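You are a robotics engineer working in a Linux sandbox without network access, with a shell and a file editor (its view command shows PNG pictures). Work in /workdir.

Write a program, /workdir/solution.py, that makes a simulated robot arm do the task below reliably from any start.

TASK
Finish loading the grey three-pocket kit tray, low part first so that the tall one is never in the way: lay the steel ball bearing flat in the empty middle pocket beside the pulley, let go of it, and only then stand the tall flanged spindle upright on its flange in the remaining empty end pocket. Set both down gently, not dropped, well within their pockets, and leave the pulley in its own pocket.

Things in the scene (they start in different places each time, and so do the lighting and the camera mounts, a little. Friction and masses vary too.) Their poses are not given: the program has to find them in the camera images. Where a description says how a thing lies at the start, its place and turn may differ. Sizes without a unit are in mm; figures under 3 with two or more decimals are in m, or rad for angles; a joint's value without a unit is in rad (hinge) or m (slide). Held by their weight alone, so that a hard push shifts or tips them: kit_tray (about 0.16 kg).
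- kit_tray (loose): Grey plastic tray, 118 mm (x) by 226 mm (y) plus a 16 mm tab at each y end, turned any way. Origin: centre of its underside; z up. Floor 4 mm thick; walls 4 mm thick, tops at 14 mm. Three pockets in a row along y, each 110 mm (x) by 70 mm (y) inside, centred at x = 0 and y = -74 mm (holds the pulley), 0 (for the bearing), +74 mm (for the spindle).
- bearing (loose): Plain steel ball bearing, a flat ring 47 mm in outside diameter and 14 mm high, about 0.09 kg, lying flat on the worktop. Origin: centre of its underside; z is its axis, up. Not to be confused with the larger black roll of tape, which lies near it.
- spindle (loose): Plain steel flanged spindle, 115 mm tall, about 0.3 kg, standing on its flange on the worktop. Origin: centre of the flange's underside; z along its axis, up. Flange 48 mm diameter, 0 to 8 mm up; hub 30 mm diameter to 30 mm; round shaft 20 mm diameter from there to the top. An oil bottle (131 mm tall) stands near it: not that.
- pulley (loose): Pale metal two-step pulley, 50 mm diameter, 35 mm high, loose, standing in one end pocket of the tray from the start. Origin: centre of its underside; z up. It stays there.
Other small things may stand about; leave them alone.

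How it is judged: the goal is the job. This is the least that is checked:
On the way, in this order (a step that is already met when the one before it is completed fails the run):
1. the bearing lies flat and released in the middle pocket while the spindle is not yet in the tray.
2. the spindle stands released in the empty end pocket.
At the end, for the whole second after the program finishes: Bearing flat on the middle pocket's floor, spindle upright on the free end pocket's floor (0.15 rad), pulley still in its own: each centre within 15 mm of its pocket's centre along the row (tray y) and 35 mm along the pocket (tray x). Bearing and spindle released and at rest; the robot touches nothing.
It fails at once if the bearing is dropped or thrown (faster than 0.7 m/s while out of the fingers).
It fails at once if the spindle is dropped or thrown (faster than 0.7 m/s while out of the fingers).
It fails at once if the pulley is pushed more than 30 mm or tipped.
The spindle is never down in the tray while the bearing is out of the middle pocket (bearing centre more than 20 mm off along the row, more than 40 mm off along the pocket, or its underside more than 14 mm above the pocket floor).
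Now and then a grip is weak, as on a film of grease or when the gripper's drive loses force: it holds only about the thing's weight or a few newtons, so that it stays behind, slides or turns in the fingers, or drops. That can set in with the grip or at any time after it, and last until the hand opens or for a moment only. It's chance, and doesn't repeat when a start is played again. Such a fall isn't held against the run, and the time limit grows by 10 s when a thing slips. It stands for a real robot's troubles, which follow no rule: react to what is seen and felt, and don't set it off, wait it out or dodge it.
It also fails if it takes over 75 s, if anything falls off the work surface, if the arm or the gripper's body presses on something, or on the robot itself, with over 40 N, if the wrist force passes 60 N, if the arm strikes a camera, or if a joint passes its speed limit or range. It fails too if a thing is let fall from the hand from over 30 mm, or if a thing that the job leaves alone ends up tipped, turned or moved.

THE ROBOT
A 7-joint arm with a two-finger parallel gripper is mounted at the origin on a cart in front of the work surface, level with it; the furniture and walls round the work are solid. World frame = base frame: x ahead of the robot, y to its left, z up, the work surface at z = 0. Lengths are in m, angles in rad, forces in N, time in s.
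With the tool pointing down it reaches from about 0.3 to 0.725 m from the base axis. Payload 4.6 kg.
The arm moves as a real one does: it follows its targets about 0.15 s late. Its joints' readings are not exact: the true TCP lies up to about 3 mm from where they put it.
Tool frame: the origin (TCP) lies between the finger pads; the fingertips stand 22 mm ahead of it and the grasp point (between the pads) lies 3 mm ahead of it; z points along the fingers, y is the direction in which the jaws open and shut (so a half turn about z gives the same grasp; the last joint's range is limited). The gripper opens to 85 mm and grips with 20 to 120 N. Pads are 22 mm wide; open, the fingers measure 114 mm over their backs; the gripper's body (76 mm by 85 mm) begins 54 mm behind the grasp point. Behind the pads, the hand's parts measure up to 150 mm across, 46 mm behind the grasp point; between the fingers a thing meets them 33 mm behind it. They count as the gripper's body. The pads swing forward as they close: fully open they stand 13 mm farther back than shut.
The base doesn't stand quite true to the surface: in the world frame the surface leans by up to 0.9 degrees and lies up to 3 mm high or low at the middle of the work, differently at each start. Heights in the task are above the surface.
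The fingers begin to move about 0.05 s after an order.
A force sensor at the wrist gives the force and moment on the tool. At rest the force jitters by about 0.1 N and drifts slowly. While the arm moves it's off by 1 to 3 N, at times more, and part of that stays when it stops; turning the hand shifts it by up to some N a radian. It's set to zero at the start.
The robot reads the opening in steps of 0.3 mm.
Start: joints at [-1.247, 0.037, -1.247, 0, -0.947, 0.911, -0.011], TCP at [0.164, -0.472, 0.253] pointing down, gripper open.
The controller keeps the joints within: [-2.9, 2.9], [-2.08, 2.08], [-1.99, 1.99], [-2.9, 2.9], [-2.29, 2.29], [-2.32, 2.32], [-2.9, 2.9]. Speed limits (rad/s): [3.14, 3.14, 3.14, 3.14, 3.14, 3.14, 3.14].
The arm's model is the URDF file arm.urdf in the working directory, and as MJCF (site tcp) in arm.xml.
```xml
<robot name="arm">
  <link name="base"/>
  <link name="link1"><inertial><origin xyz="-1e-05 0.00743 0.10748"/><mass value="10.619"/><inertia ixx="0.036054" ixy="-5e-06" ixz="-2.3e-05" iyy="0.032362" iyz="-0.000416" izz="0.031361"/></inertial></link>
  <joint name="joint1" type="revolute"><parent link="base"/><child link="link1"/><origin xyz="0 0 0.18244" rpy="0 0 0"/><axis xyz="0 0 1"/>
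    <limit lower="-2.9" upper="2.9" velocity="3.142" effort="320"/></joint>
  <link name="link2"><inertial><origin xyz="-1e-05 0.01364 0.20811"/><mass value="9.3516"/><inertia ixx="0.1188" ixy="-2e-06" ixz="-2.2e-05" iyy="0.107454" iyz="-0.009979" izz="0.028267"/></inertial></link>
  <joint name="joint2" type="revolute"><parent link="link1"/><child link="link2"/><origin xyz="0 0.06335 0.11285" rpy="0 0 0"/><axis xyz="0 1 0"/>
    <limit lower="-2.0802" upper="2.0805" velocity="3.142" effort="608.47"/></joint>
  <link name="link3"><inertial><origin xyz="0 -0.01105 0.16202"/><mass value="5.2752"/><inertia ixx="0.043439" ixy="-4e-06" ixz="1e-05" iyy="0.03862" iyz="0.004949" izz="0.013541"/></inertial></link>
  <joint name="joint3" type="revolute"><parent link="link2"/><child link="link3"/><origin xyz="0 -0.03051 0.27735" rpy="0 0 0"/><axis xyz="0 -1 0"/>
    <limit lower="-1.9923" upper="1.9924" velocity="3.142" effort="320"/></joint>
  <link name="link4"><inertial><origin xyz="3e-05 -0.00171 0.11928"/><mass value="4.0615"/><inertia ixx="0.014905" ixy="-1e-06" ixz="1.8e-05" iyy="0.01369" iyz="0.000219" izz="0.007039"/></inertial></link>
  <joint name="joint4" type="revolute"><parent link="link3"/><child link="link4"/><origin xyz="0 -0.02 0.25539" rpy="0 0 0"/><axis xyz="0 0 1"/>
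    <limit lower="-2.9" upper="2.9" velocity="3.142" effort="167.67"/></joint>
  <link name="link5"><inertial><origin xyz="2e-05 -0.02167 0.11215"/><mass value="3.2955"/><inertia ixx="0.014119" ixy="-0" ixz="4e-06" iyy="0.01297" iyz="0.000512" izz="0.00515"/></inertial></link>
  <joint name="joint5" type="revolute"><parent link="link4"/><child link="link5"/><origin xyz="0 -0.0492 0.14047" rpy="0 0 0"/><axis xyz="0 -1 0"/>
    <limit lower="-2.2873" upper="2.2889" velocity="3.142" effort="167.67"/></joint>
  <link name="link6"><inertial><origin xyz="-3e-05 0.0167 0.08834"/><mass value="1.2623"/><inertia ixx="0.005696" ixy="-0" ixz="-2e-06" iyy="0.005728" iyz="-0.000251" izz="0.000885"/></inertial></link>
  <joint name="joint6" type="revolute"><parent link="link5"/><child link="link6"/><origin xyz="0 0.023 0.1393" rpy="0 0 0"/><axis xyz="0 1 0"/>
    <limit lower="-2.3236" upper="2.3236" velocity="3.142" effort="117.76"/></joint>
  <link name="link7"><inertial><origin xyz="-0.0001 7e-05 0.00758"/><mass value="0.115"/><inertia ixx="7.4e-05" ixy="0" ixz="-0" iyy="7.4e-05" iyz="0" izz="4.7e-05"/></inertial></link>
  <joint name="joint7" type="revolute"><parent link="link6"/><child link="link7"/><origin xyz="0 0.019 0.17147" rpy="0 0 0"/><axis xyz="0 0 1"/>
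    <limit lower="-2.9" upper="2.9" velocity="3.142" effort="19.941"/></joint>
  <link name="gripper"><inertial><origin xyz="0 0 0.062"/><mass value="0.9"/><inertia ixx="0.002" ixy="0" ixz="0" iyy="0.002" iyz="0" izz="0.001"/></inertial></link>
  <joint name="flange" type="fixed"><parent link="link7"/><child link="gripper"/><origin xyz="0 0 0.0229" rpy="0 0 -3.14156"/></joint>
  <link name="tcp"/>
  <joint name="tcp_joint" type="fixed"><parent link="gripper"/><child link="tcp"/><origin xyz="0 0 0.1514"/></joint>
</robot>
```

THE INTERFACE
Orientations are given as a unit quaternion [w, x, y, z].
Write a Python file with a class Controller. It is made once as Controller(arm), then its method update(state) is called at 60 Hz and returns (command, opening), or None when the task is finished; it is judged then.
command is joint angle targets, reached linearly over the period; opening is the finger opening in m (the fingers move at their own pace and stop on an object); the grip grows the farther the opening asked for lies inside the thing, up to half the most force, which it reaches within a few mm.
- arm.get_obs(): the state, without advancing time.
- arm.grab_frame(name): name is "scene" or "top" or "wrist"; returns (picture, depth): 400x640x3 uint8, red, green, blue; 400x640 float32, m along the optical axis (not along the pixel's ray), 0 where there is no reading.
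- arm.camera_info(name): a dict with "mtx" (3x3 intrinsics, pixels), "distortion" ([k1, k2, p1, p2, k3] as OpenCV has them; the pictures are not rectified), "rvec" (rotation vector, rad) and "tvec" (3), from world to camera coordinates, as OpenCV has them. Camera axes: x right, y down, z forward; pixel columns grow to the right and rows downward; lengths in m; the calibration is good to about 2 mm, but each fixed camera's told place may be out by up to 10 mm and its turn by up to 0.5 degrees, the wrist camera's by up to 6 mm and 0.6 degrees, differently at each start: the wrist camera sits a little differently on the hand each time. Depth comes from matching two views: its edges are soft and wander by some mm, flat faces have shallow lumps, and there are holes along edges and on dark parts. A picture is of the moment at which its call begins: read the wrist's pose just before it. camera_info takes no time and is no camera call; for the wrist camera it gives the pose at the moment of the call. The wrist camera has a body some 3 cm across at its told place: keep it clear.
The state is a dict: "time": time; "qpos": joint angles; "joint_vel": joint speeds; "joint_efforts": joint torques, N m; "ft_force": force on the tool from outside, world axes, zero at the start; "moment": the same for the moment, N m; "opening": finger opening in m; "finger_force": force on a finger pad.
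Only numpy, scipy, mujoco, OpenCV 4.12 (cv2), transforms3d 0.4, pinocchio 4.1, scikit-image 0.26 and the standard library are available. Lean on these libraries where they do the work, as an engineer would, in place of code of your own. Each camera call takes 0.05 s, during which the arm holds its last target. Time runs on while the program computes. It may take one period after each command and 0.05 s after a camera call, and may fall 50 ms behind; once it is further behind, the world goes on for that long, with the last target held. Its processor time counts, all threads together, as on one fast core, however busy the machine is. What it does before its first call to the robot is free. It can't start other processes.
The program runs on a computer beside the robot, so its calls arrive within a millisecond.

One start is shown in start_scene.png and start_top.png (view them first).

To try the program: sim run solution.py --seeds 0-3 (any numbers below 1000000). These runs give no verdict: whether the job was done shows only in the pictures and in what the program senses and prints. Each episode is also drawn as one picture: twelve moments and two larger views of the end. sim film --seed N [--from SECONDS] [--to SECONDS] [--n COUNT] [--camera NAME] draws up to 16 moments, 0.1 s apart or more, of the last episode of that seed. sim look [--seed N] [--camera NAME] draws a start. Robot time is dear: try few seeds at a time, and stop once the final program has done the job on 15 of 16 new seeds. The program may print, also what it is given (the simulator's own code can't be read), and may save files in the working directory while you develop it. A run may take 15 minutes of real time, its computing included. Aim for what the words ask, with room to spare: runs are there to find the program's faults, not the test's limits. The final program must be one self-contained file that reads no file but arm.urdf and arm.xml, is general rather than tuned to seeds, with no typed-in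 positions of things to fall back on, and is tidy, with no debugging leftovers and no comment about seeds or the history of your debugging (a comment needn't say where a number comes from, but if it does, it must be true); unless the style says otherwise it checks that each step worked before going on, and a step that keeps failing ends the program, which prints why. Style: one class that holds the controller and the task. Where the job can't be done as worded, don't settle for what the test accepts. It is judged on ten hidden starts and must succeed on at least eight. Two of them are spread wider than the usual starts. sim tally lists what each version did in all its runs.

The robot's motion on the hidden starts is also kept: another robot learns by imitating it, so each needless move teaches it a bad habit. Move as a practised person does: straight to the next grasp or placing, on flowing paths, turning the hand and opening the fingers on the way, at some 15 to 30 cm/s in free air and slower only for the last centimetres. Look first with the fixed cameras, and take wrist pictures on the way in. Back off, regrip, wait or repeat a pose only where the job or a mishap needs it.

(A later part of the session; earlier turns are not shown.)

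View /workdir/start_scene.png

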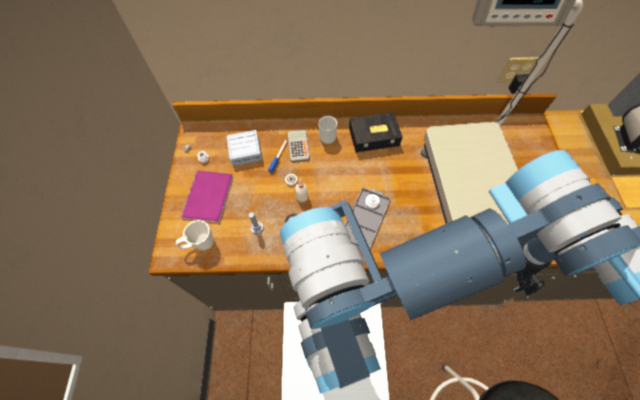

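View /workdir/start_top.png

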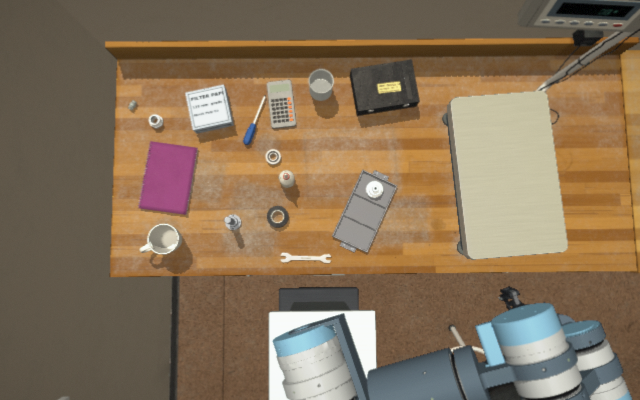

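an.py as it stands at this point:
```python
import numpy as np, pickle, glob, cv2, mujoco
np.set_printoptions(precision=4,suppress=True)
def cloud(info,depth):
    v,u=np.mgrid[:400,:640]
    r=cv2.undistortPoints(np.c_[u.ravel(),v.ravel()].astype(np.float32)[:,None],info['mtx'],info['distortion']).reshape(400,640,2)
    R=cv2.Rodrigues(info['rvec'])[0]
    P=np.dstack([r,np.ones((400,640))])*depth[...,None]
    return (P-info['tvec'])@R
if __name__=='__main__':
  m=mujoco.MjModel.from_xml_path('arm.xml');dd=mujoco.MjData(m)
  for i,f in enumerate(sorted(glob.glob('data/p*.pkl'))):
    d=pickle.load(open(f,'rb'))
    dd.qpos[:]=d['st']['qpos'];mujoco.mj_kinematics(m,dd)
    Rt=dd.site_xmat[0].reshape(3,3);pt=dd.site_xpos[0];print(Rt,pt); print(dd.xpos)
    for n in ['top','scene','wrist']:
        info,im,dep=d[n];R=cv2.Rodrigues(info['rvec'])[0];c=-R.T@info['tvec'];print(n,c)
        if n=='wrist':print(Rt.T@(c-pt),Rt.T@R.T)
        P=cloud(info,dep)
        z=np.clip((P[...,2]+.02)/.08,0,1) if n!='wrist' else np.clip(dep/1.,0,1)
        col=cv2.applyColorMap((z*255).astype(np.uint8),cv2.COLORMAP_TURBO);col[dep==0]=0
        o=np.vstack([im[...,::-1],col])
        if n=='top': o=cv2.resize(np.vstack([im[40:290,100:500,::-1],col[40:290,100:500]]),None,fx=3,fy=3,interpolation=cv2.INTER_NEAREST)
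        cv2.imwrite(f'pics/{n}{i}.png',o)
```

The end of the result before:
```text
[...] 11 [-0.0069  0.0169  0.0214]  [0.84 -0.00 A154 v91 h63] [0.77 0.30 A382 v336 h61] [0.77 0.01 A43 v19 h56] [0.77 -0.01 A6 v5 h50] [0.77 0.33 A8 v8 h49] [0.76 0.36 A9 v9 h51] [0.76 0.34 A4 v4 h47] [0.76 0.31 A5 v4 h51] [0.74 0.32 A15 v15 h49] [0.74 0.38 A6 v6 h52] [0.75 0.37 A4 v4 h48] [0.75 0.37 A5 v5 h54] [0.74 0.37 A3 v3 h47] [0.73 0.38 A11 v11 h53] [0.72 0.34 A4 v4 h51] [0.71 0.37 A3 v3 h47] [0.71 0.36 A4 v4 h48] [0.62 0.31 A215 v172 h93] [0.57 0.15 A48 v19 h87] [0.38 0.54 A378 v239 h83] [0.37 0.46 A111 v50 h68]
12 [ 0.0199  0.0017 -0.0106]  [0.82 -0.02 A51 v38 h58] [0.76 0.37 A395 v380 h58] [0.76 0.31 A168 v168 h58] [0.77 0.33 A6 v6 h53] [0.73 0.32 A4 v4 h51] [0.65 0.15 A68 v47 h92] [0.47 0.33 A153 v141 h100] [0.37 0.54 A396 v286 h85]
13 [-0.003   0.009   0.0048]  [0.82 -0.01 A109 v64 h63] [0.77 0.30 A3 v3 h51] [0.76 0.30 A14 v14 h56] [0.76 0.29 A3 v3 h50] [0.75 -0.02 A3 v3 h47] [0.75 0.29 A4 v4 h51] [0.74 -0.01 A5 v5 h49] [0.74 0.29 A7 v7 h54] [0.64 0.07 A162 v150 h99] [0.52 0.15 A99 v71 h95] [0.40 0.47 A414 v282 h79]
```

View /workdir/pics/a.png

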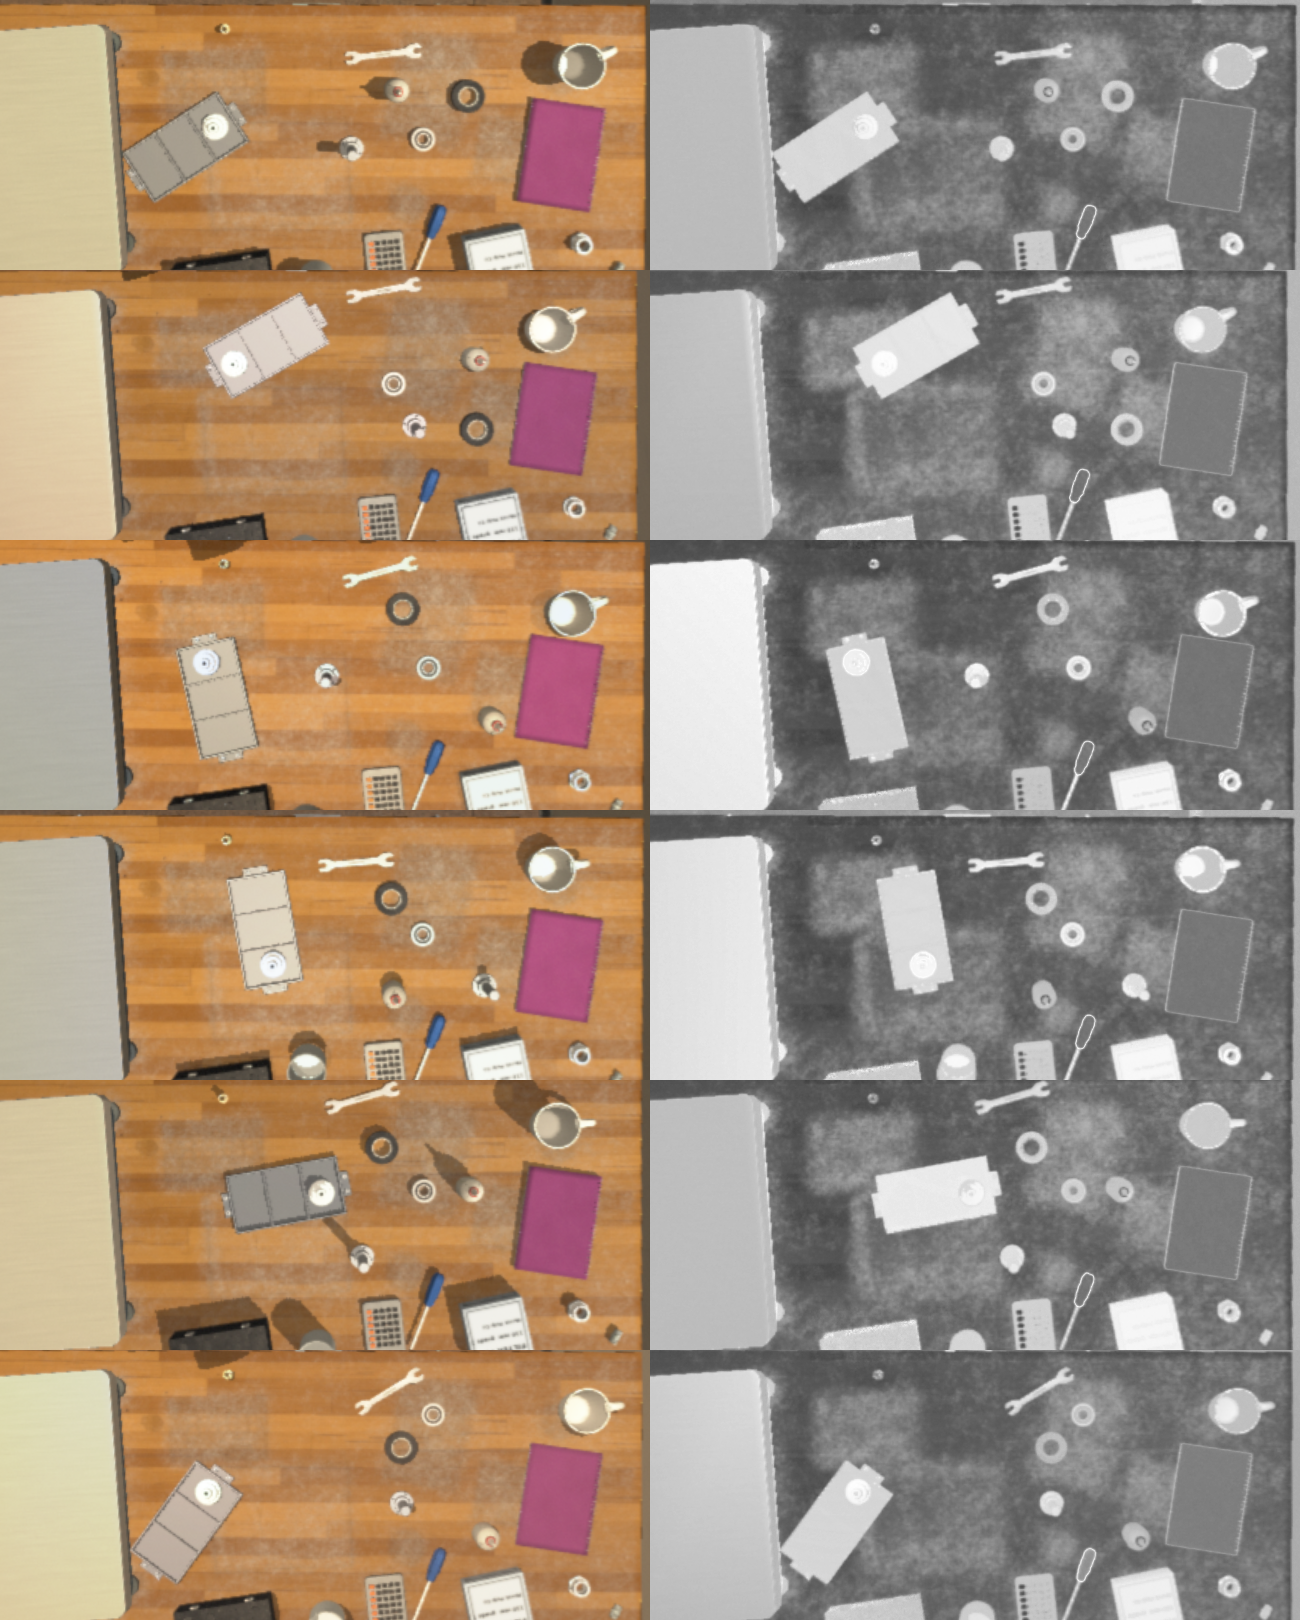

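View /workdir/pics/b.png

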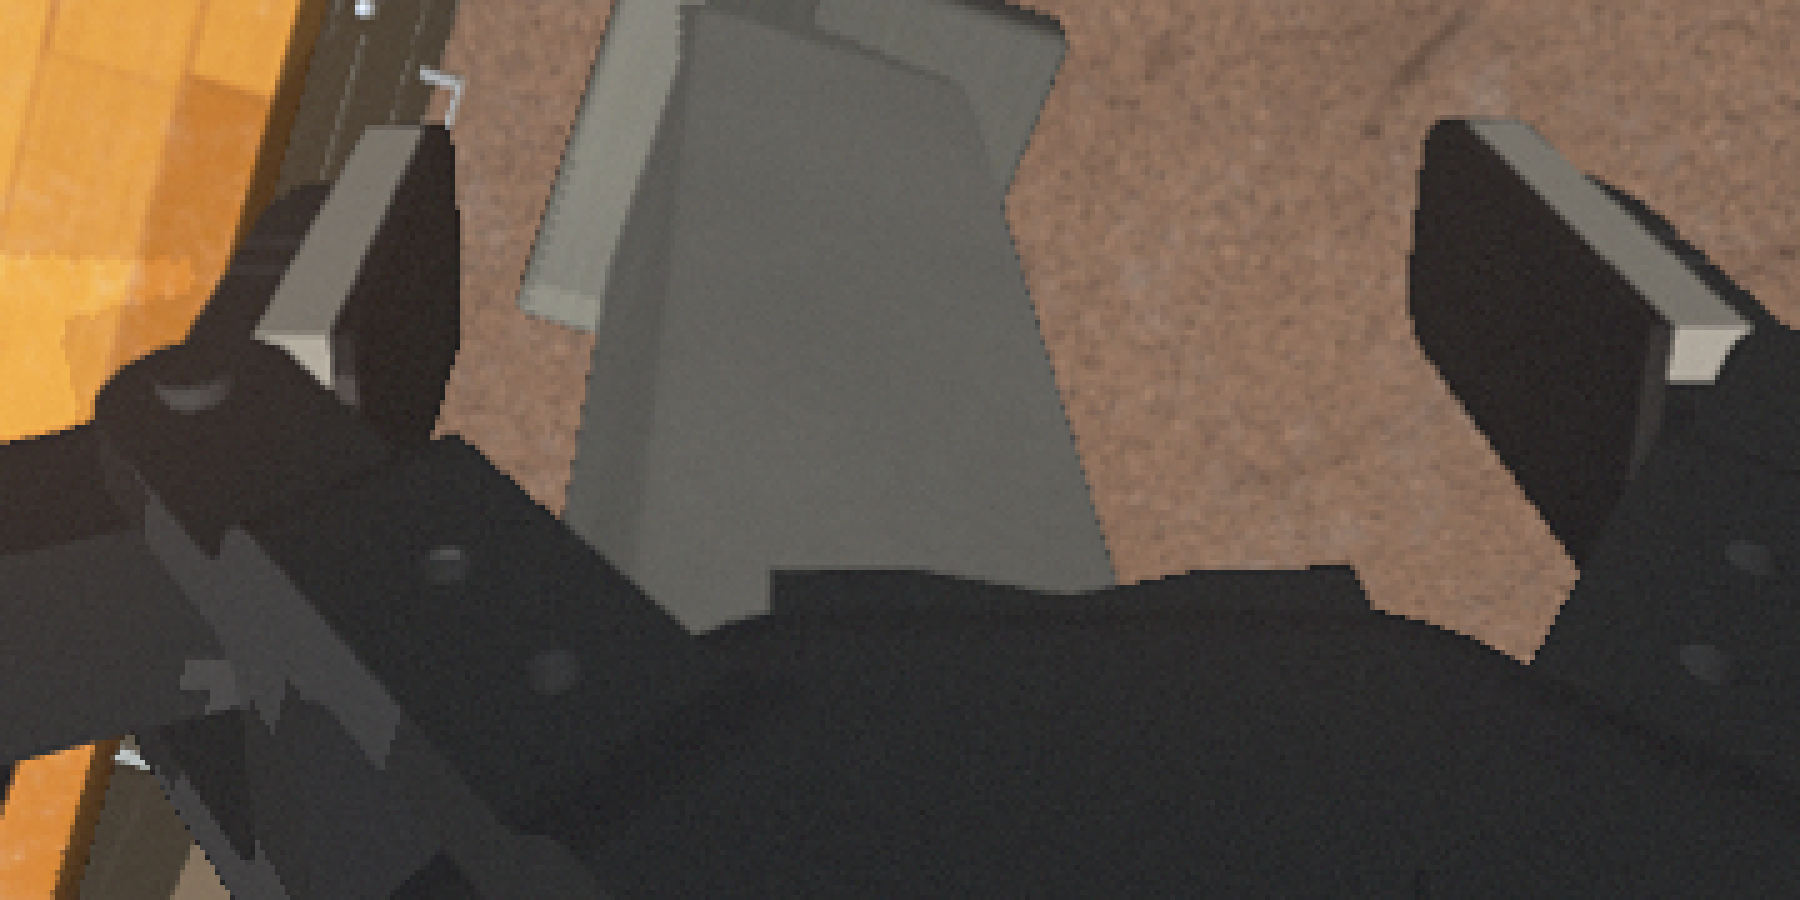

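```bash
cd /workdir; cat > cal_proto.py <<'E'
from an import *
from scipy import optimize, ndimage
from scipy.spatial.transform import Rotation as Rot
m=mujoco.MjModel.from_xml_path('arm.xml');dd=mujoco.MjData(m)
def model(w,rub,L=.0375,hw=.011,zt=.009):
    P=[];N=[];t=np.linspace(0,1,12)[:,None]
    for s in(1,-1):
        for a,b,n in [((-.008,w,zt),(.008,w,zt),(0,0,1)),((-hw,w,zt-.003),(-hw,w,zt-.018),(-1,0,0)),((hw,w+rub,zt-.003),(hw,w+rub,zt-.034),(0,1,0)),((hw,w+.002,zt),(hw,w+.006,zt),(0,0,1)),((hw,w+.003,zt-L),(hw,w+.006,zt-L),(0,0,-1))]:
            f=np.array([1,s,1]);P.append((np.array(a)*(1-t)+np.array(b)*t)*f);N.append(np.tile((np.array(b)-a)*f,(12,1)))
    return np.vstack(P),np.vstack(N)
outs=[]
for i,f in enumerate(sorted(glob.glob('data/p*.pkl'))):
    d=pickle.load(open(f,'rb'));info,im,dep=d['wrist']
    dd.qpos[:]=d['st']['qpos'];mujoco.mj_kinematics(m,dd);Rt=dd.site_xmat[0].reshape(3,3);pt=dd.site_xpos[0]
    R=cv2.Rodrigues(info['rvec'])[0];Rc=R@Rt;tc=R@pt+info['tvec'];K=info['mtx']
    def pr(P):
        c=P@Rc.T+tc;return c[...,:2]/c[...,2:]*K[0,0]+K[:2,2]
    g=np.log(im.astype(np.float32).sum(2)+30)
    def grads(s):
        b=cv2.GaussianBlur(g,(0,0),s);return np.gradient(b)[::-1]
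    P,N=model(.0427,.0015);t=pr(P+N*.01)-pr(P);t/=np.linalg.norm(t,axis=1)[:,None];n=np.c_[-t[:,1],t[:,0]]
    def sc(uv,G): return np.sqrt(abs(sum(ndimage.map_coordinates(G[k],[uv[...,1],uv[...,0]],order=1)*n[:,k] for k in(0,1)))).mean(-1)
    sh=np.stack(np.meshgrid(np.arange(-9,9.1,.75),np.arange(-9,9.1,.75),np.arange(-8,8.1,2)),-1).reshape(-1,3)*1e-3
    s=sc(pr(P+sh[:,None]),grads(1.5));x0=sh[s.argmax()]*1e3;G=grads(1.)
    def ob(x,full):
        P=model(.0427,*(np.array([1.5,37.5,11])+(x[4:] if full else 0))*1e-3)[0]
        return pr(Rot.from_rotvec([0,0,x[3]*.02]).apply(P)+x[:3]*1e-3)
    r=optimize.minimize(lambda x:-sc(ob(x,1),G),np.r_[x0,0,0,0,0],method='Powell')
    r2=optimize.minimize(lambda x:-sc(ob(x,0),G),np.r_[x0,0],method='Powell')
    u=ob(r.x,1);Pm=(Rot.from_rotvec([0,0,r.x[3]*.02]).apply([[0,.0427,-.008],[0,-.0427,-.008]])+r.x[:3]*1e-3);uu=pr(Pm).round().astype(int)
    print(i,r.x.round(2),round(r.fun,3),r2.x.round(2),round(r2.fun,3),(dep[uu[:,1],uu[:,0]]-(Pm@Rc.T+tc)[:,2])*1e3)
    o=cv2.resize(im[230:350,200:530,::-1],None,fx=3,fy=3)
    for p in u: cv2.circle(o,tuple(((p-[200,230]+.5)*3).astype(int)),1,(0,255,0),-1)
    outs.append(o)
cv2.imwrite('pics/a.png',np.vstack([np.hstack(outs[i:i+2]) for i in (0,2,4,8)]))
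E
python cal_proto.py
```

View /workdir/pics/a.png

```text
0 [-3.79  1.92 -2.17 -0.49 -0.05  0.84 -0.08] -0.409 [-4.02  1.87 -2.58 -0.71] -0.405 [ 1.5555 -2.8614]
1 [-2.9  -3.95 -1.73 -0.05  0.13  0.54 -0.19] -0.396 [-2.97 -3.92 -1.93 -0.04] -0.389 [-0.4104 -0.3914]
2 [-4.94  0.77 -0.09 -0.02 -0.26  0.19  0.12] -0.438 [-5.05  0.79 -0.02 -0.  ] -0.435 [-1.2922  0.5368]
3 [-0.21  0.27 -3.03 -0.12  0.01  0.91 -0.08] -0.417 [-0.36  0.22 -3.62 -0.32] -0.409 [-0.5731 -0.0751]
4 [ 3.58  1.46  2.02  0.18 -0.08  0.9  -0.11] -0.468 [ 3.5   1.42  2.03 -0.01] -0.459 [-0.3007  2.899 ]
5 [ 0.6   0.17  4.09 -0.15  0.2   0.85 -0.28] -0.414 [ 0.54  0.09  3.41 -0.33] -0.405 [ 0.2011 -2.9389]
6 [-0.83  2.03 -4.9   0.16  0.46  0.65 -0.42] -0.454 [-0.76  1.94 -5.63  0.01] -0.441 [1.1399 2.4327]
7 [-1.35 -1.55 -1.85 -0.27  1.19 -0.18 -1.02] -0.463 [-0.73 -1.69 -2.67 -0.37] -0.426 [-1.2243  1.8746]
8 [-0.62  2.46 -2.18 -0.01 -0.07 -0.   -0.  ] -0.386 [-0.67  2.45 -2.1  -0.02] -0.385 [2.2477 2.4418]
9 [-2.77 -2.12 -2.63 -0.11  0.84 -2.15 -0.73] -0.474 [-2.26 -2.19 -2.19 -0.21] -0.444 [ 0.1423 -3.8448]
10 [-5.29  1.54  0.94 -0.09 -0.09 -0.08  0.  ] -0.425 [-5.3   1.55  1.02 -0.09] -0.424 [ 0.5281 -1.367 ]
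11 [-4.86 -3.62  2.21 -0.27  1.06 -0.56 -0.88] -0.456 [-4.39 -3.8   1.82 -0.64] -0.427 [-1.0965 -4.6841]
12 [ 1.39 -0.35 -3.78 -0.   -0.13 -0.15  0.  ] -0.44 [ 1.41 -0.33 -3.71  0.  ] -0.438 [ 2.0356 -1.0099]
13 [-1.06  3.06 -3.83  0.11  0.43  0.29 -0.38] -0.398 [-1.02  2.97 -4.23  0.01] -0.387 [0.2888 1.513 ]
```

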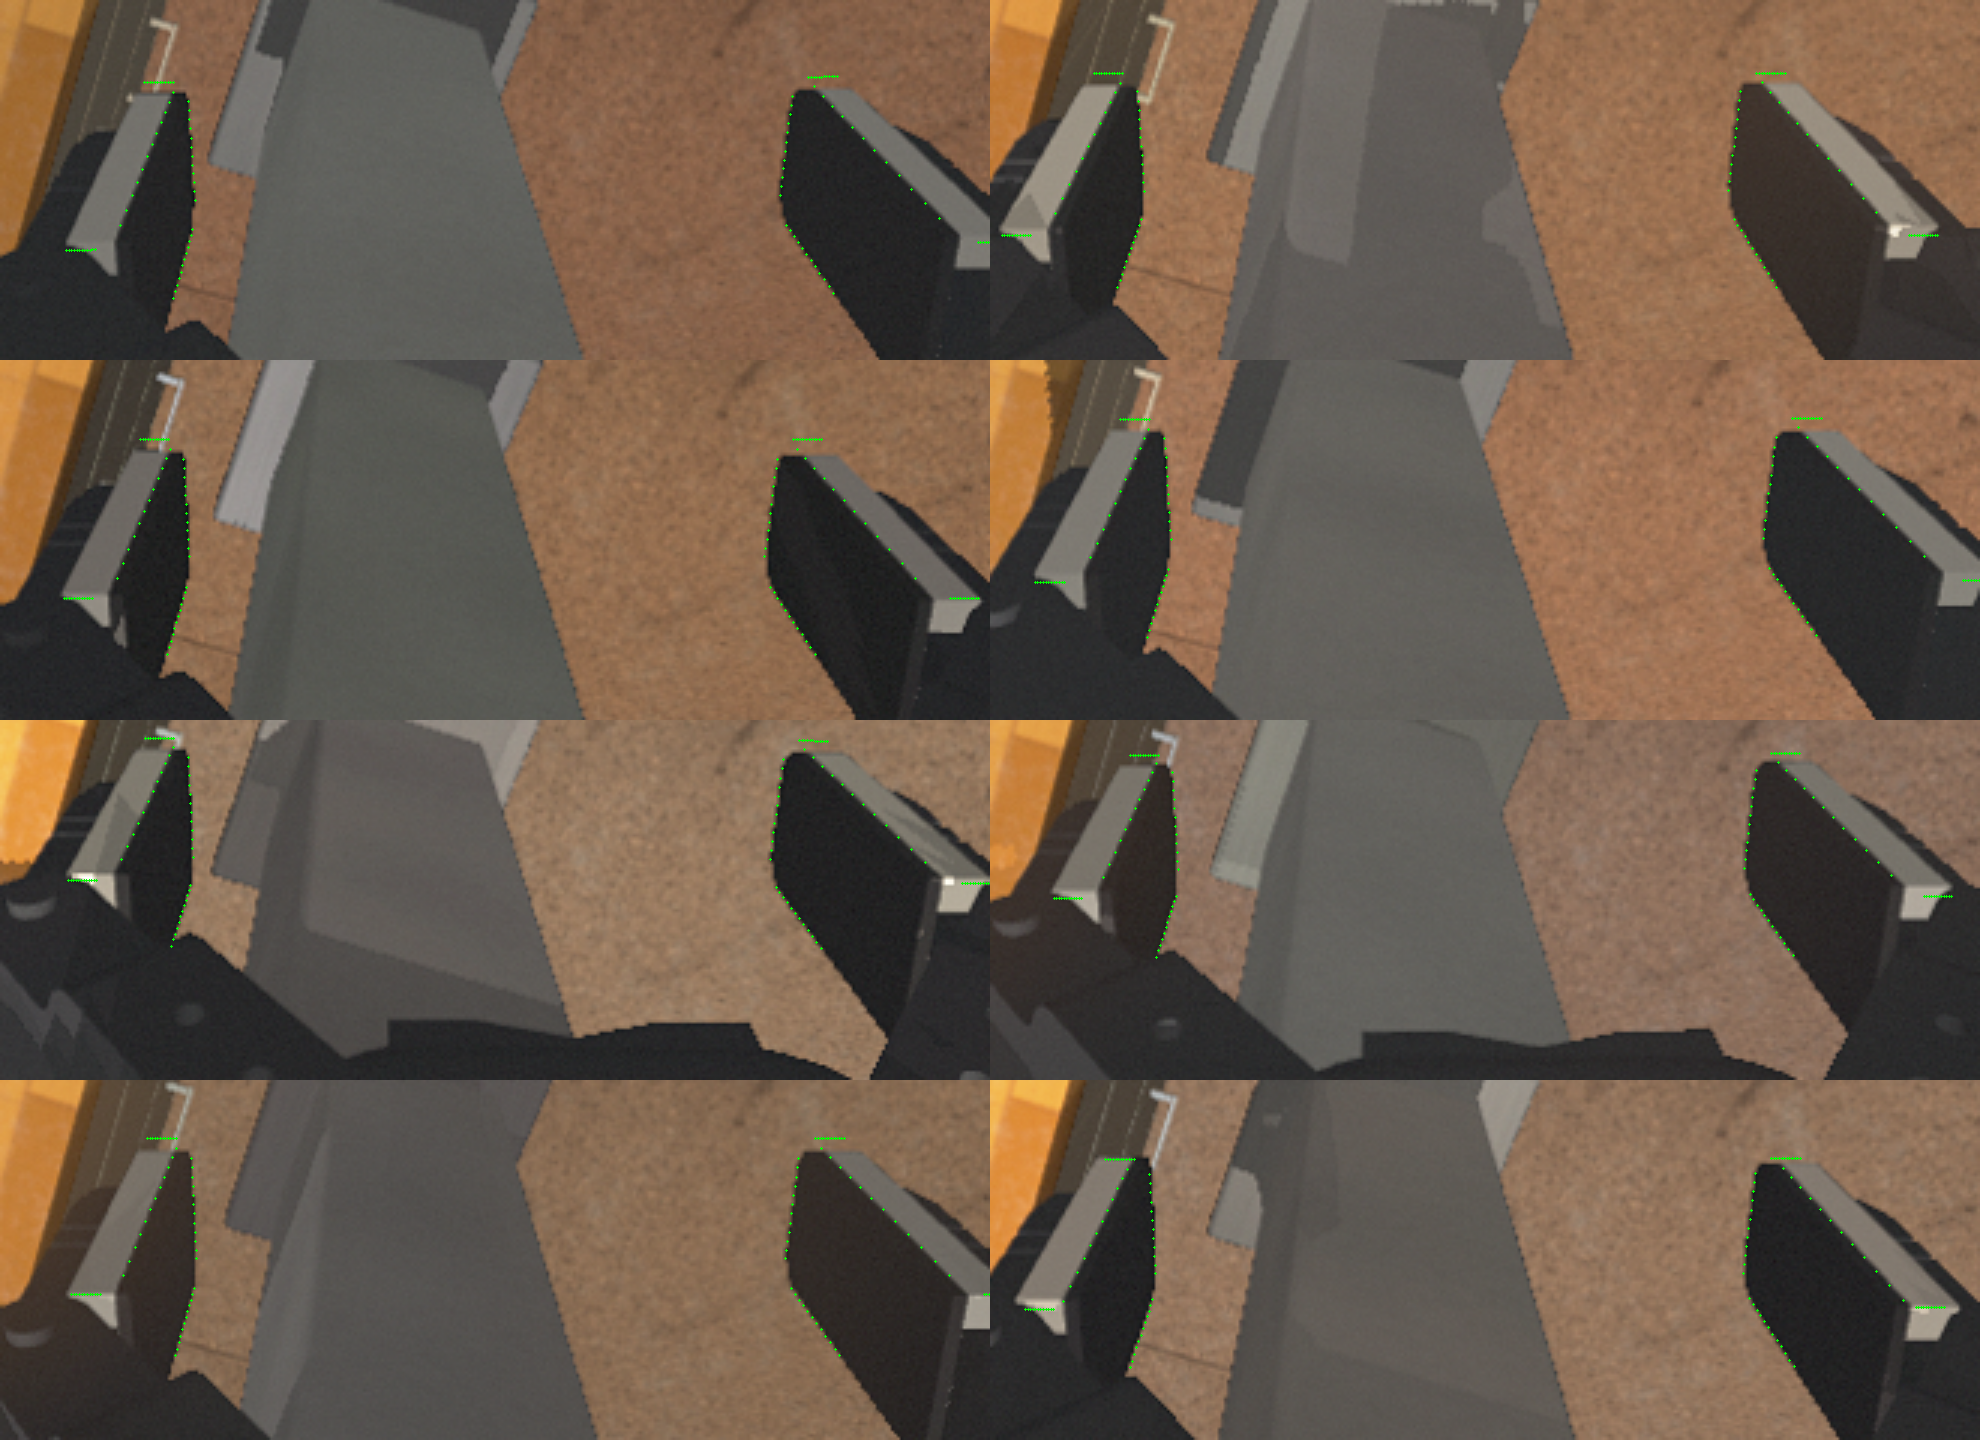

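```bash
cd /workdir; cat > cal_proto.py <<'E'
from an import *
from scipy import optimize, ndimage
from scipy.spatial.transform import Rotation as Rot
m=mujoco.MjModel.from_xml_path('arm.xml');dd=mujoco.MjData(m)
def model(p):
    rub,hp,L,hd=np.array(p)*1e-3; w=.0427;hw=.011;zt=.009
    P=[];N=[];t=np.linspace(0,1,12)[:,None]
    for s in(1,-1):
        for a,b in [((-.007,w,zt),(.007,w,zt)),((-hw,w,zt-.004),(-hw,w,zt-.018)),((hp,w+rub,zt-.003),(hp,w+rub,zt-.034)),((hd,w+.001,zt),(hd,w+.006,zt)),((hp,w+.003,zt-L),(hp,w+.006,zt-L))]:
            f=np.array([1,s,1]);P.append((np.array(a)*(1-t)+np.array(b)*t)*f);N.append(np.tile((np.array(b)-a)*f,(12,1)))
    return np.vstack(P),np.vstack(N)
D=[]
for i,f in enumerate(sorted(glob.glob('data/p*.pkl'))):
    d=pickle.load(open(f,'rb'));info,im,dep=d['wrist']
    dd.qpos[:]=d['st']['qpos'];mujoco.mj_kinematics(m,dd);Rt=dd.site_xmat[0].reshape(3,3);pt=dd.site_xpos[0]
    R=cv2.Rodrigues(info['rvec'])[0];Rc=R@Rt;tc=R@pt+info['tvec'];K=info['mtx']
    g=np.log(im.astype(np.float32).sum(2)+30)
    D.append((im,[np.gradient(cv2.GaussianBlur(g,(0,0),s))[::-1] for s in(1.5,1.)],dep))
def pr(P):
    c=P@Rc.T+tc;return c[...,:2]/c[...,2:]*K[0,0]+K[:2,2]
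p=np.array([.8,10,37.5,9.5])
P,N=model(p);t=pr(P+N*.01)-pr(P);t/=np.linalg.norm(t,axis=1)[:,None];n=np.c_[-t[:,1],t[:,0]]
def sc(uv,G): return np.sqrt(abs(sum(ndimage.map_coordinates(G[k],[uv[...,1],uv[...,0]],order=1)*n[:,k] for k in(0,1)))).mean(-1)
def ob(x,P): return pr(Rot.from_rotvec([0,0,x[3]*.02]).apply(P)+x[:3]*1e-3)
sh=np.stack(np.meshgrid(np.arange(-9,9.1,.75),np.arange(-9,9.1,.75),np.arange(-8,8.1,2)),-1).reshape(-1,3)*1e-3
X=[np.r_[sh[sc(pr(P+sh[:,None]),G[0]).argmax()]*1e3,0] for _,G,_ in D]
for it in range(12):
    P=model(p)[0]
    X=[optimize.minimize(lambda x:-sc(ob(x,P),d[1][1]),x,method='Powell').x for x,d in zip(X,D)]
    def f(p):
        P=model(p)[0];return -np.mean([sc(ob(x,P),d[1][1]) for x,d in zip(X,D)])
    r=optimize.minimize(f,p,method='Nelder-Mead');p=r.x
    print(p,r.fun,np.mean(X,0))
print(np.array(X).round(2),np.linalg.norm(np.array(X)[:,:3],axis=1))
outs=[]
for x,d in zip(X,D):
    o=cv2.resize(d[0][230:350,200:530,::-1],None,fx=3,fy=3)
    for q in ob(x,P): cv2.circle(o,tuple(((q-[200,230]+.5)*3).astype(int)),1,(0,255,0),-1)
    outs.append(o)
cv2.imwrite('pics/a.png',np.vstack([np.hstack(outs[i:i+2]) for i in (0,4,8)]))
E
python cal_proto.py
```

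View /workdir/pics/a.png

```text
[ 1.412  10.5265 38.1373  8.8515] -0.46155832301896466 [-0.974   0.0664 -1.6418 -0.0857]
[ 1.4578 10.6053 38.3374  8.8542] -0.4746806164774667 [-1.1075  0.118  -1.307  -0.0596]
[ 1.4919 10.6406 38.3885  8.8539] -0.47658425265351895 [-1.1923  0.1352 -1.1473 -0.0558]
[ 1.4994 10.6634 38.4232  8.8563] -0.4770103359215091 [-1.2244  0.1366 -1.0942 -0.0612]
[ 1.506  10.6741 38.4401  8.8586] -0.4771349048614283 [-1.2393  0.137  -1.0761 -0.0609]
[ 1.5097 10.6792 38.4485  8.8606] -0.47719648023334316 [-1.2472  0.137  -1.0641 -0.0617]
[ 1.5108 10.6846 38.4576  8.8623] -0.47725166412766107 [-1.2549  0.1389 -1.0529 -0.0622]
[ 1.5119 10.6879 38.4643  8.8637] -0.4772735293881107 [-1.2582  0.1387 -1.047  -0.0621]
[ 1.5127 10.6909 38.4702  8.8651] -0.4772979978932249 [-1.2619  0.1385 -1.0411 -0.0624]
[ 1.5131 10.6914 38.4715  8.8662] -0.47731157547360603 [-1.2644  0.1385 -1.0378 -0.0629]
[ 1.5138 10.6923 38.4734  8.8672] -0.47732479605156813 [-1.2666  0.139  -1.0351 -0.0634]
[ 1.5141 10.6929 38.4747  8.868 ] -0.47733520628867615 [-1.2686  0.1389 -1.0328 -0.0635]
[[-3.52  1.99 -1.96 -0.28]
 [-2.71 -4.   -1.5  -0.27]
 [-4.87  0.87 -0.07  0.25]
 [-0.04  0.25 -2.9  -0.1 ]
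 [ 3.7   1.52  2.17  0.23]
 [ 0.86  0.03  4.31 -0.46]
 [-0.49  1.87 -4.48 -0.39]
 [-0.33 -1.64 -1.83 -0.35]
 [-0.48  2.39 -2.16 -0.09]
 [-1.85 -1.99 -2.07  0.42]
 [-5.1   1.71  1.15  0.22]
 [-3.86 -3.72  2.4  -0.3 ]
 [ 1.53 -0.36 -4.15  0.01]
 [-0.6   3.03 -3.37  0.22]] [4.4968 5.0608 4.9492 2.9072 4.547  4.399  4.8765 2.4837 3.2544 3.4171
 5.5028 5.8732 4.4411 4.57  ]
```

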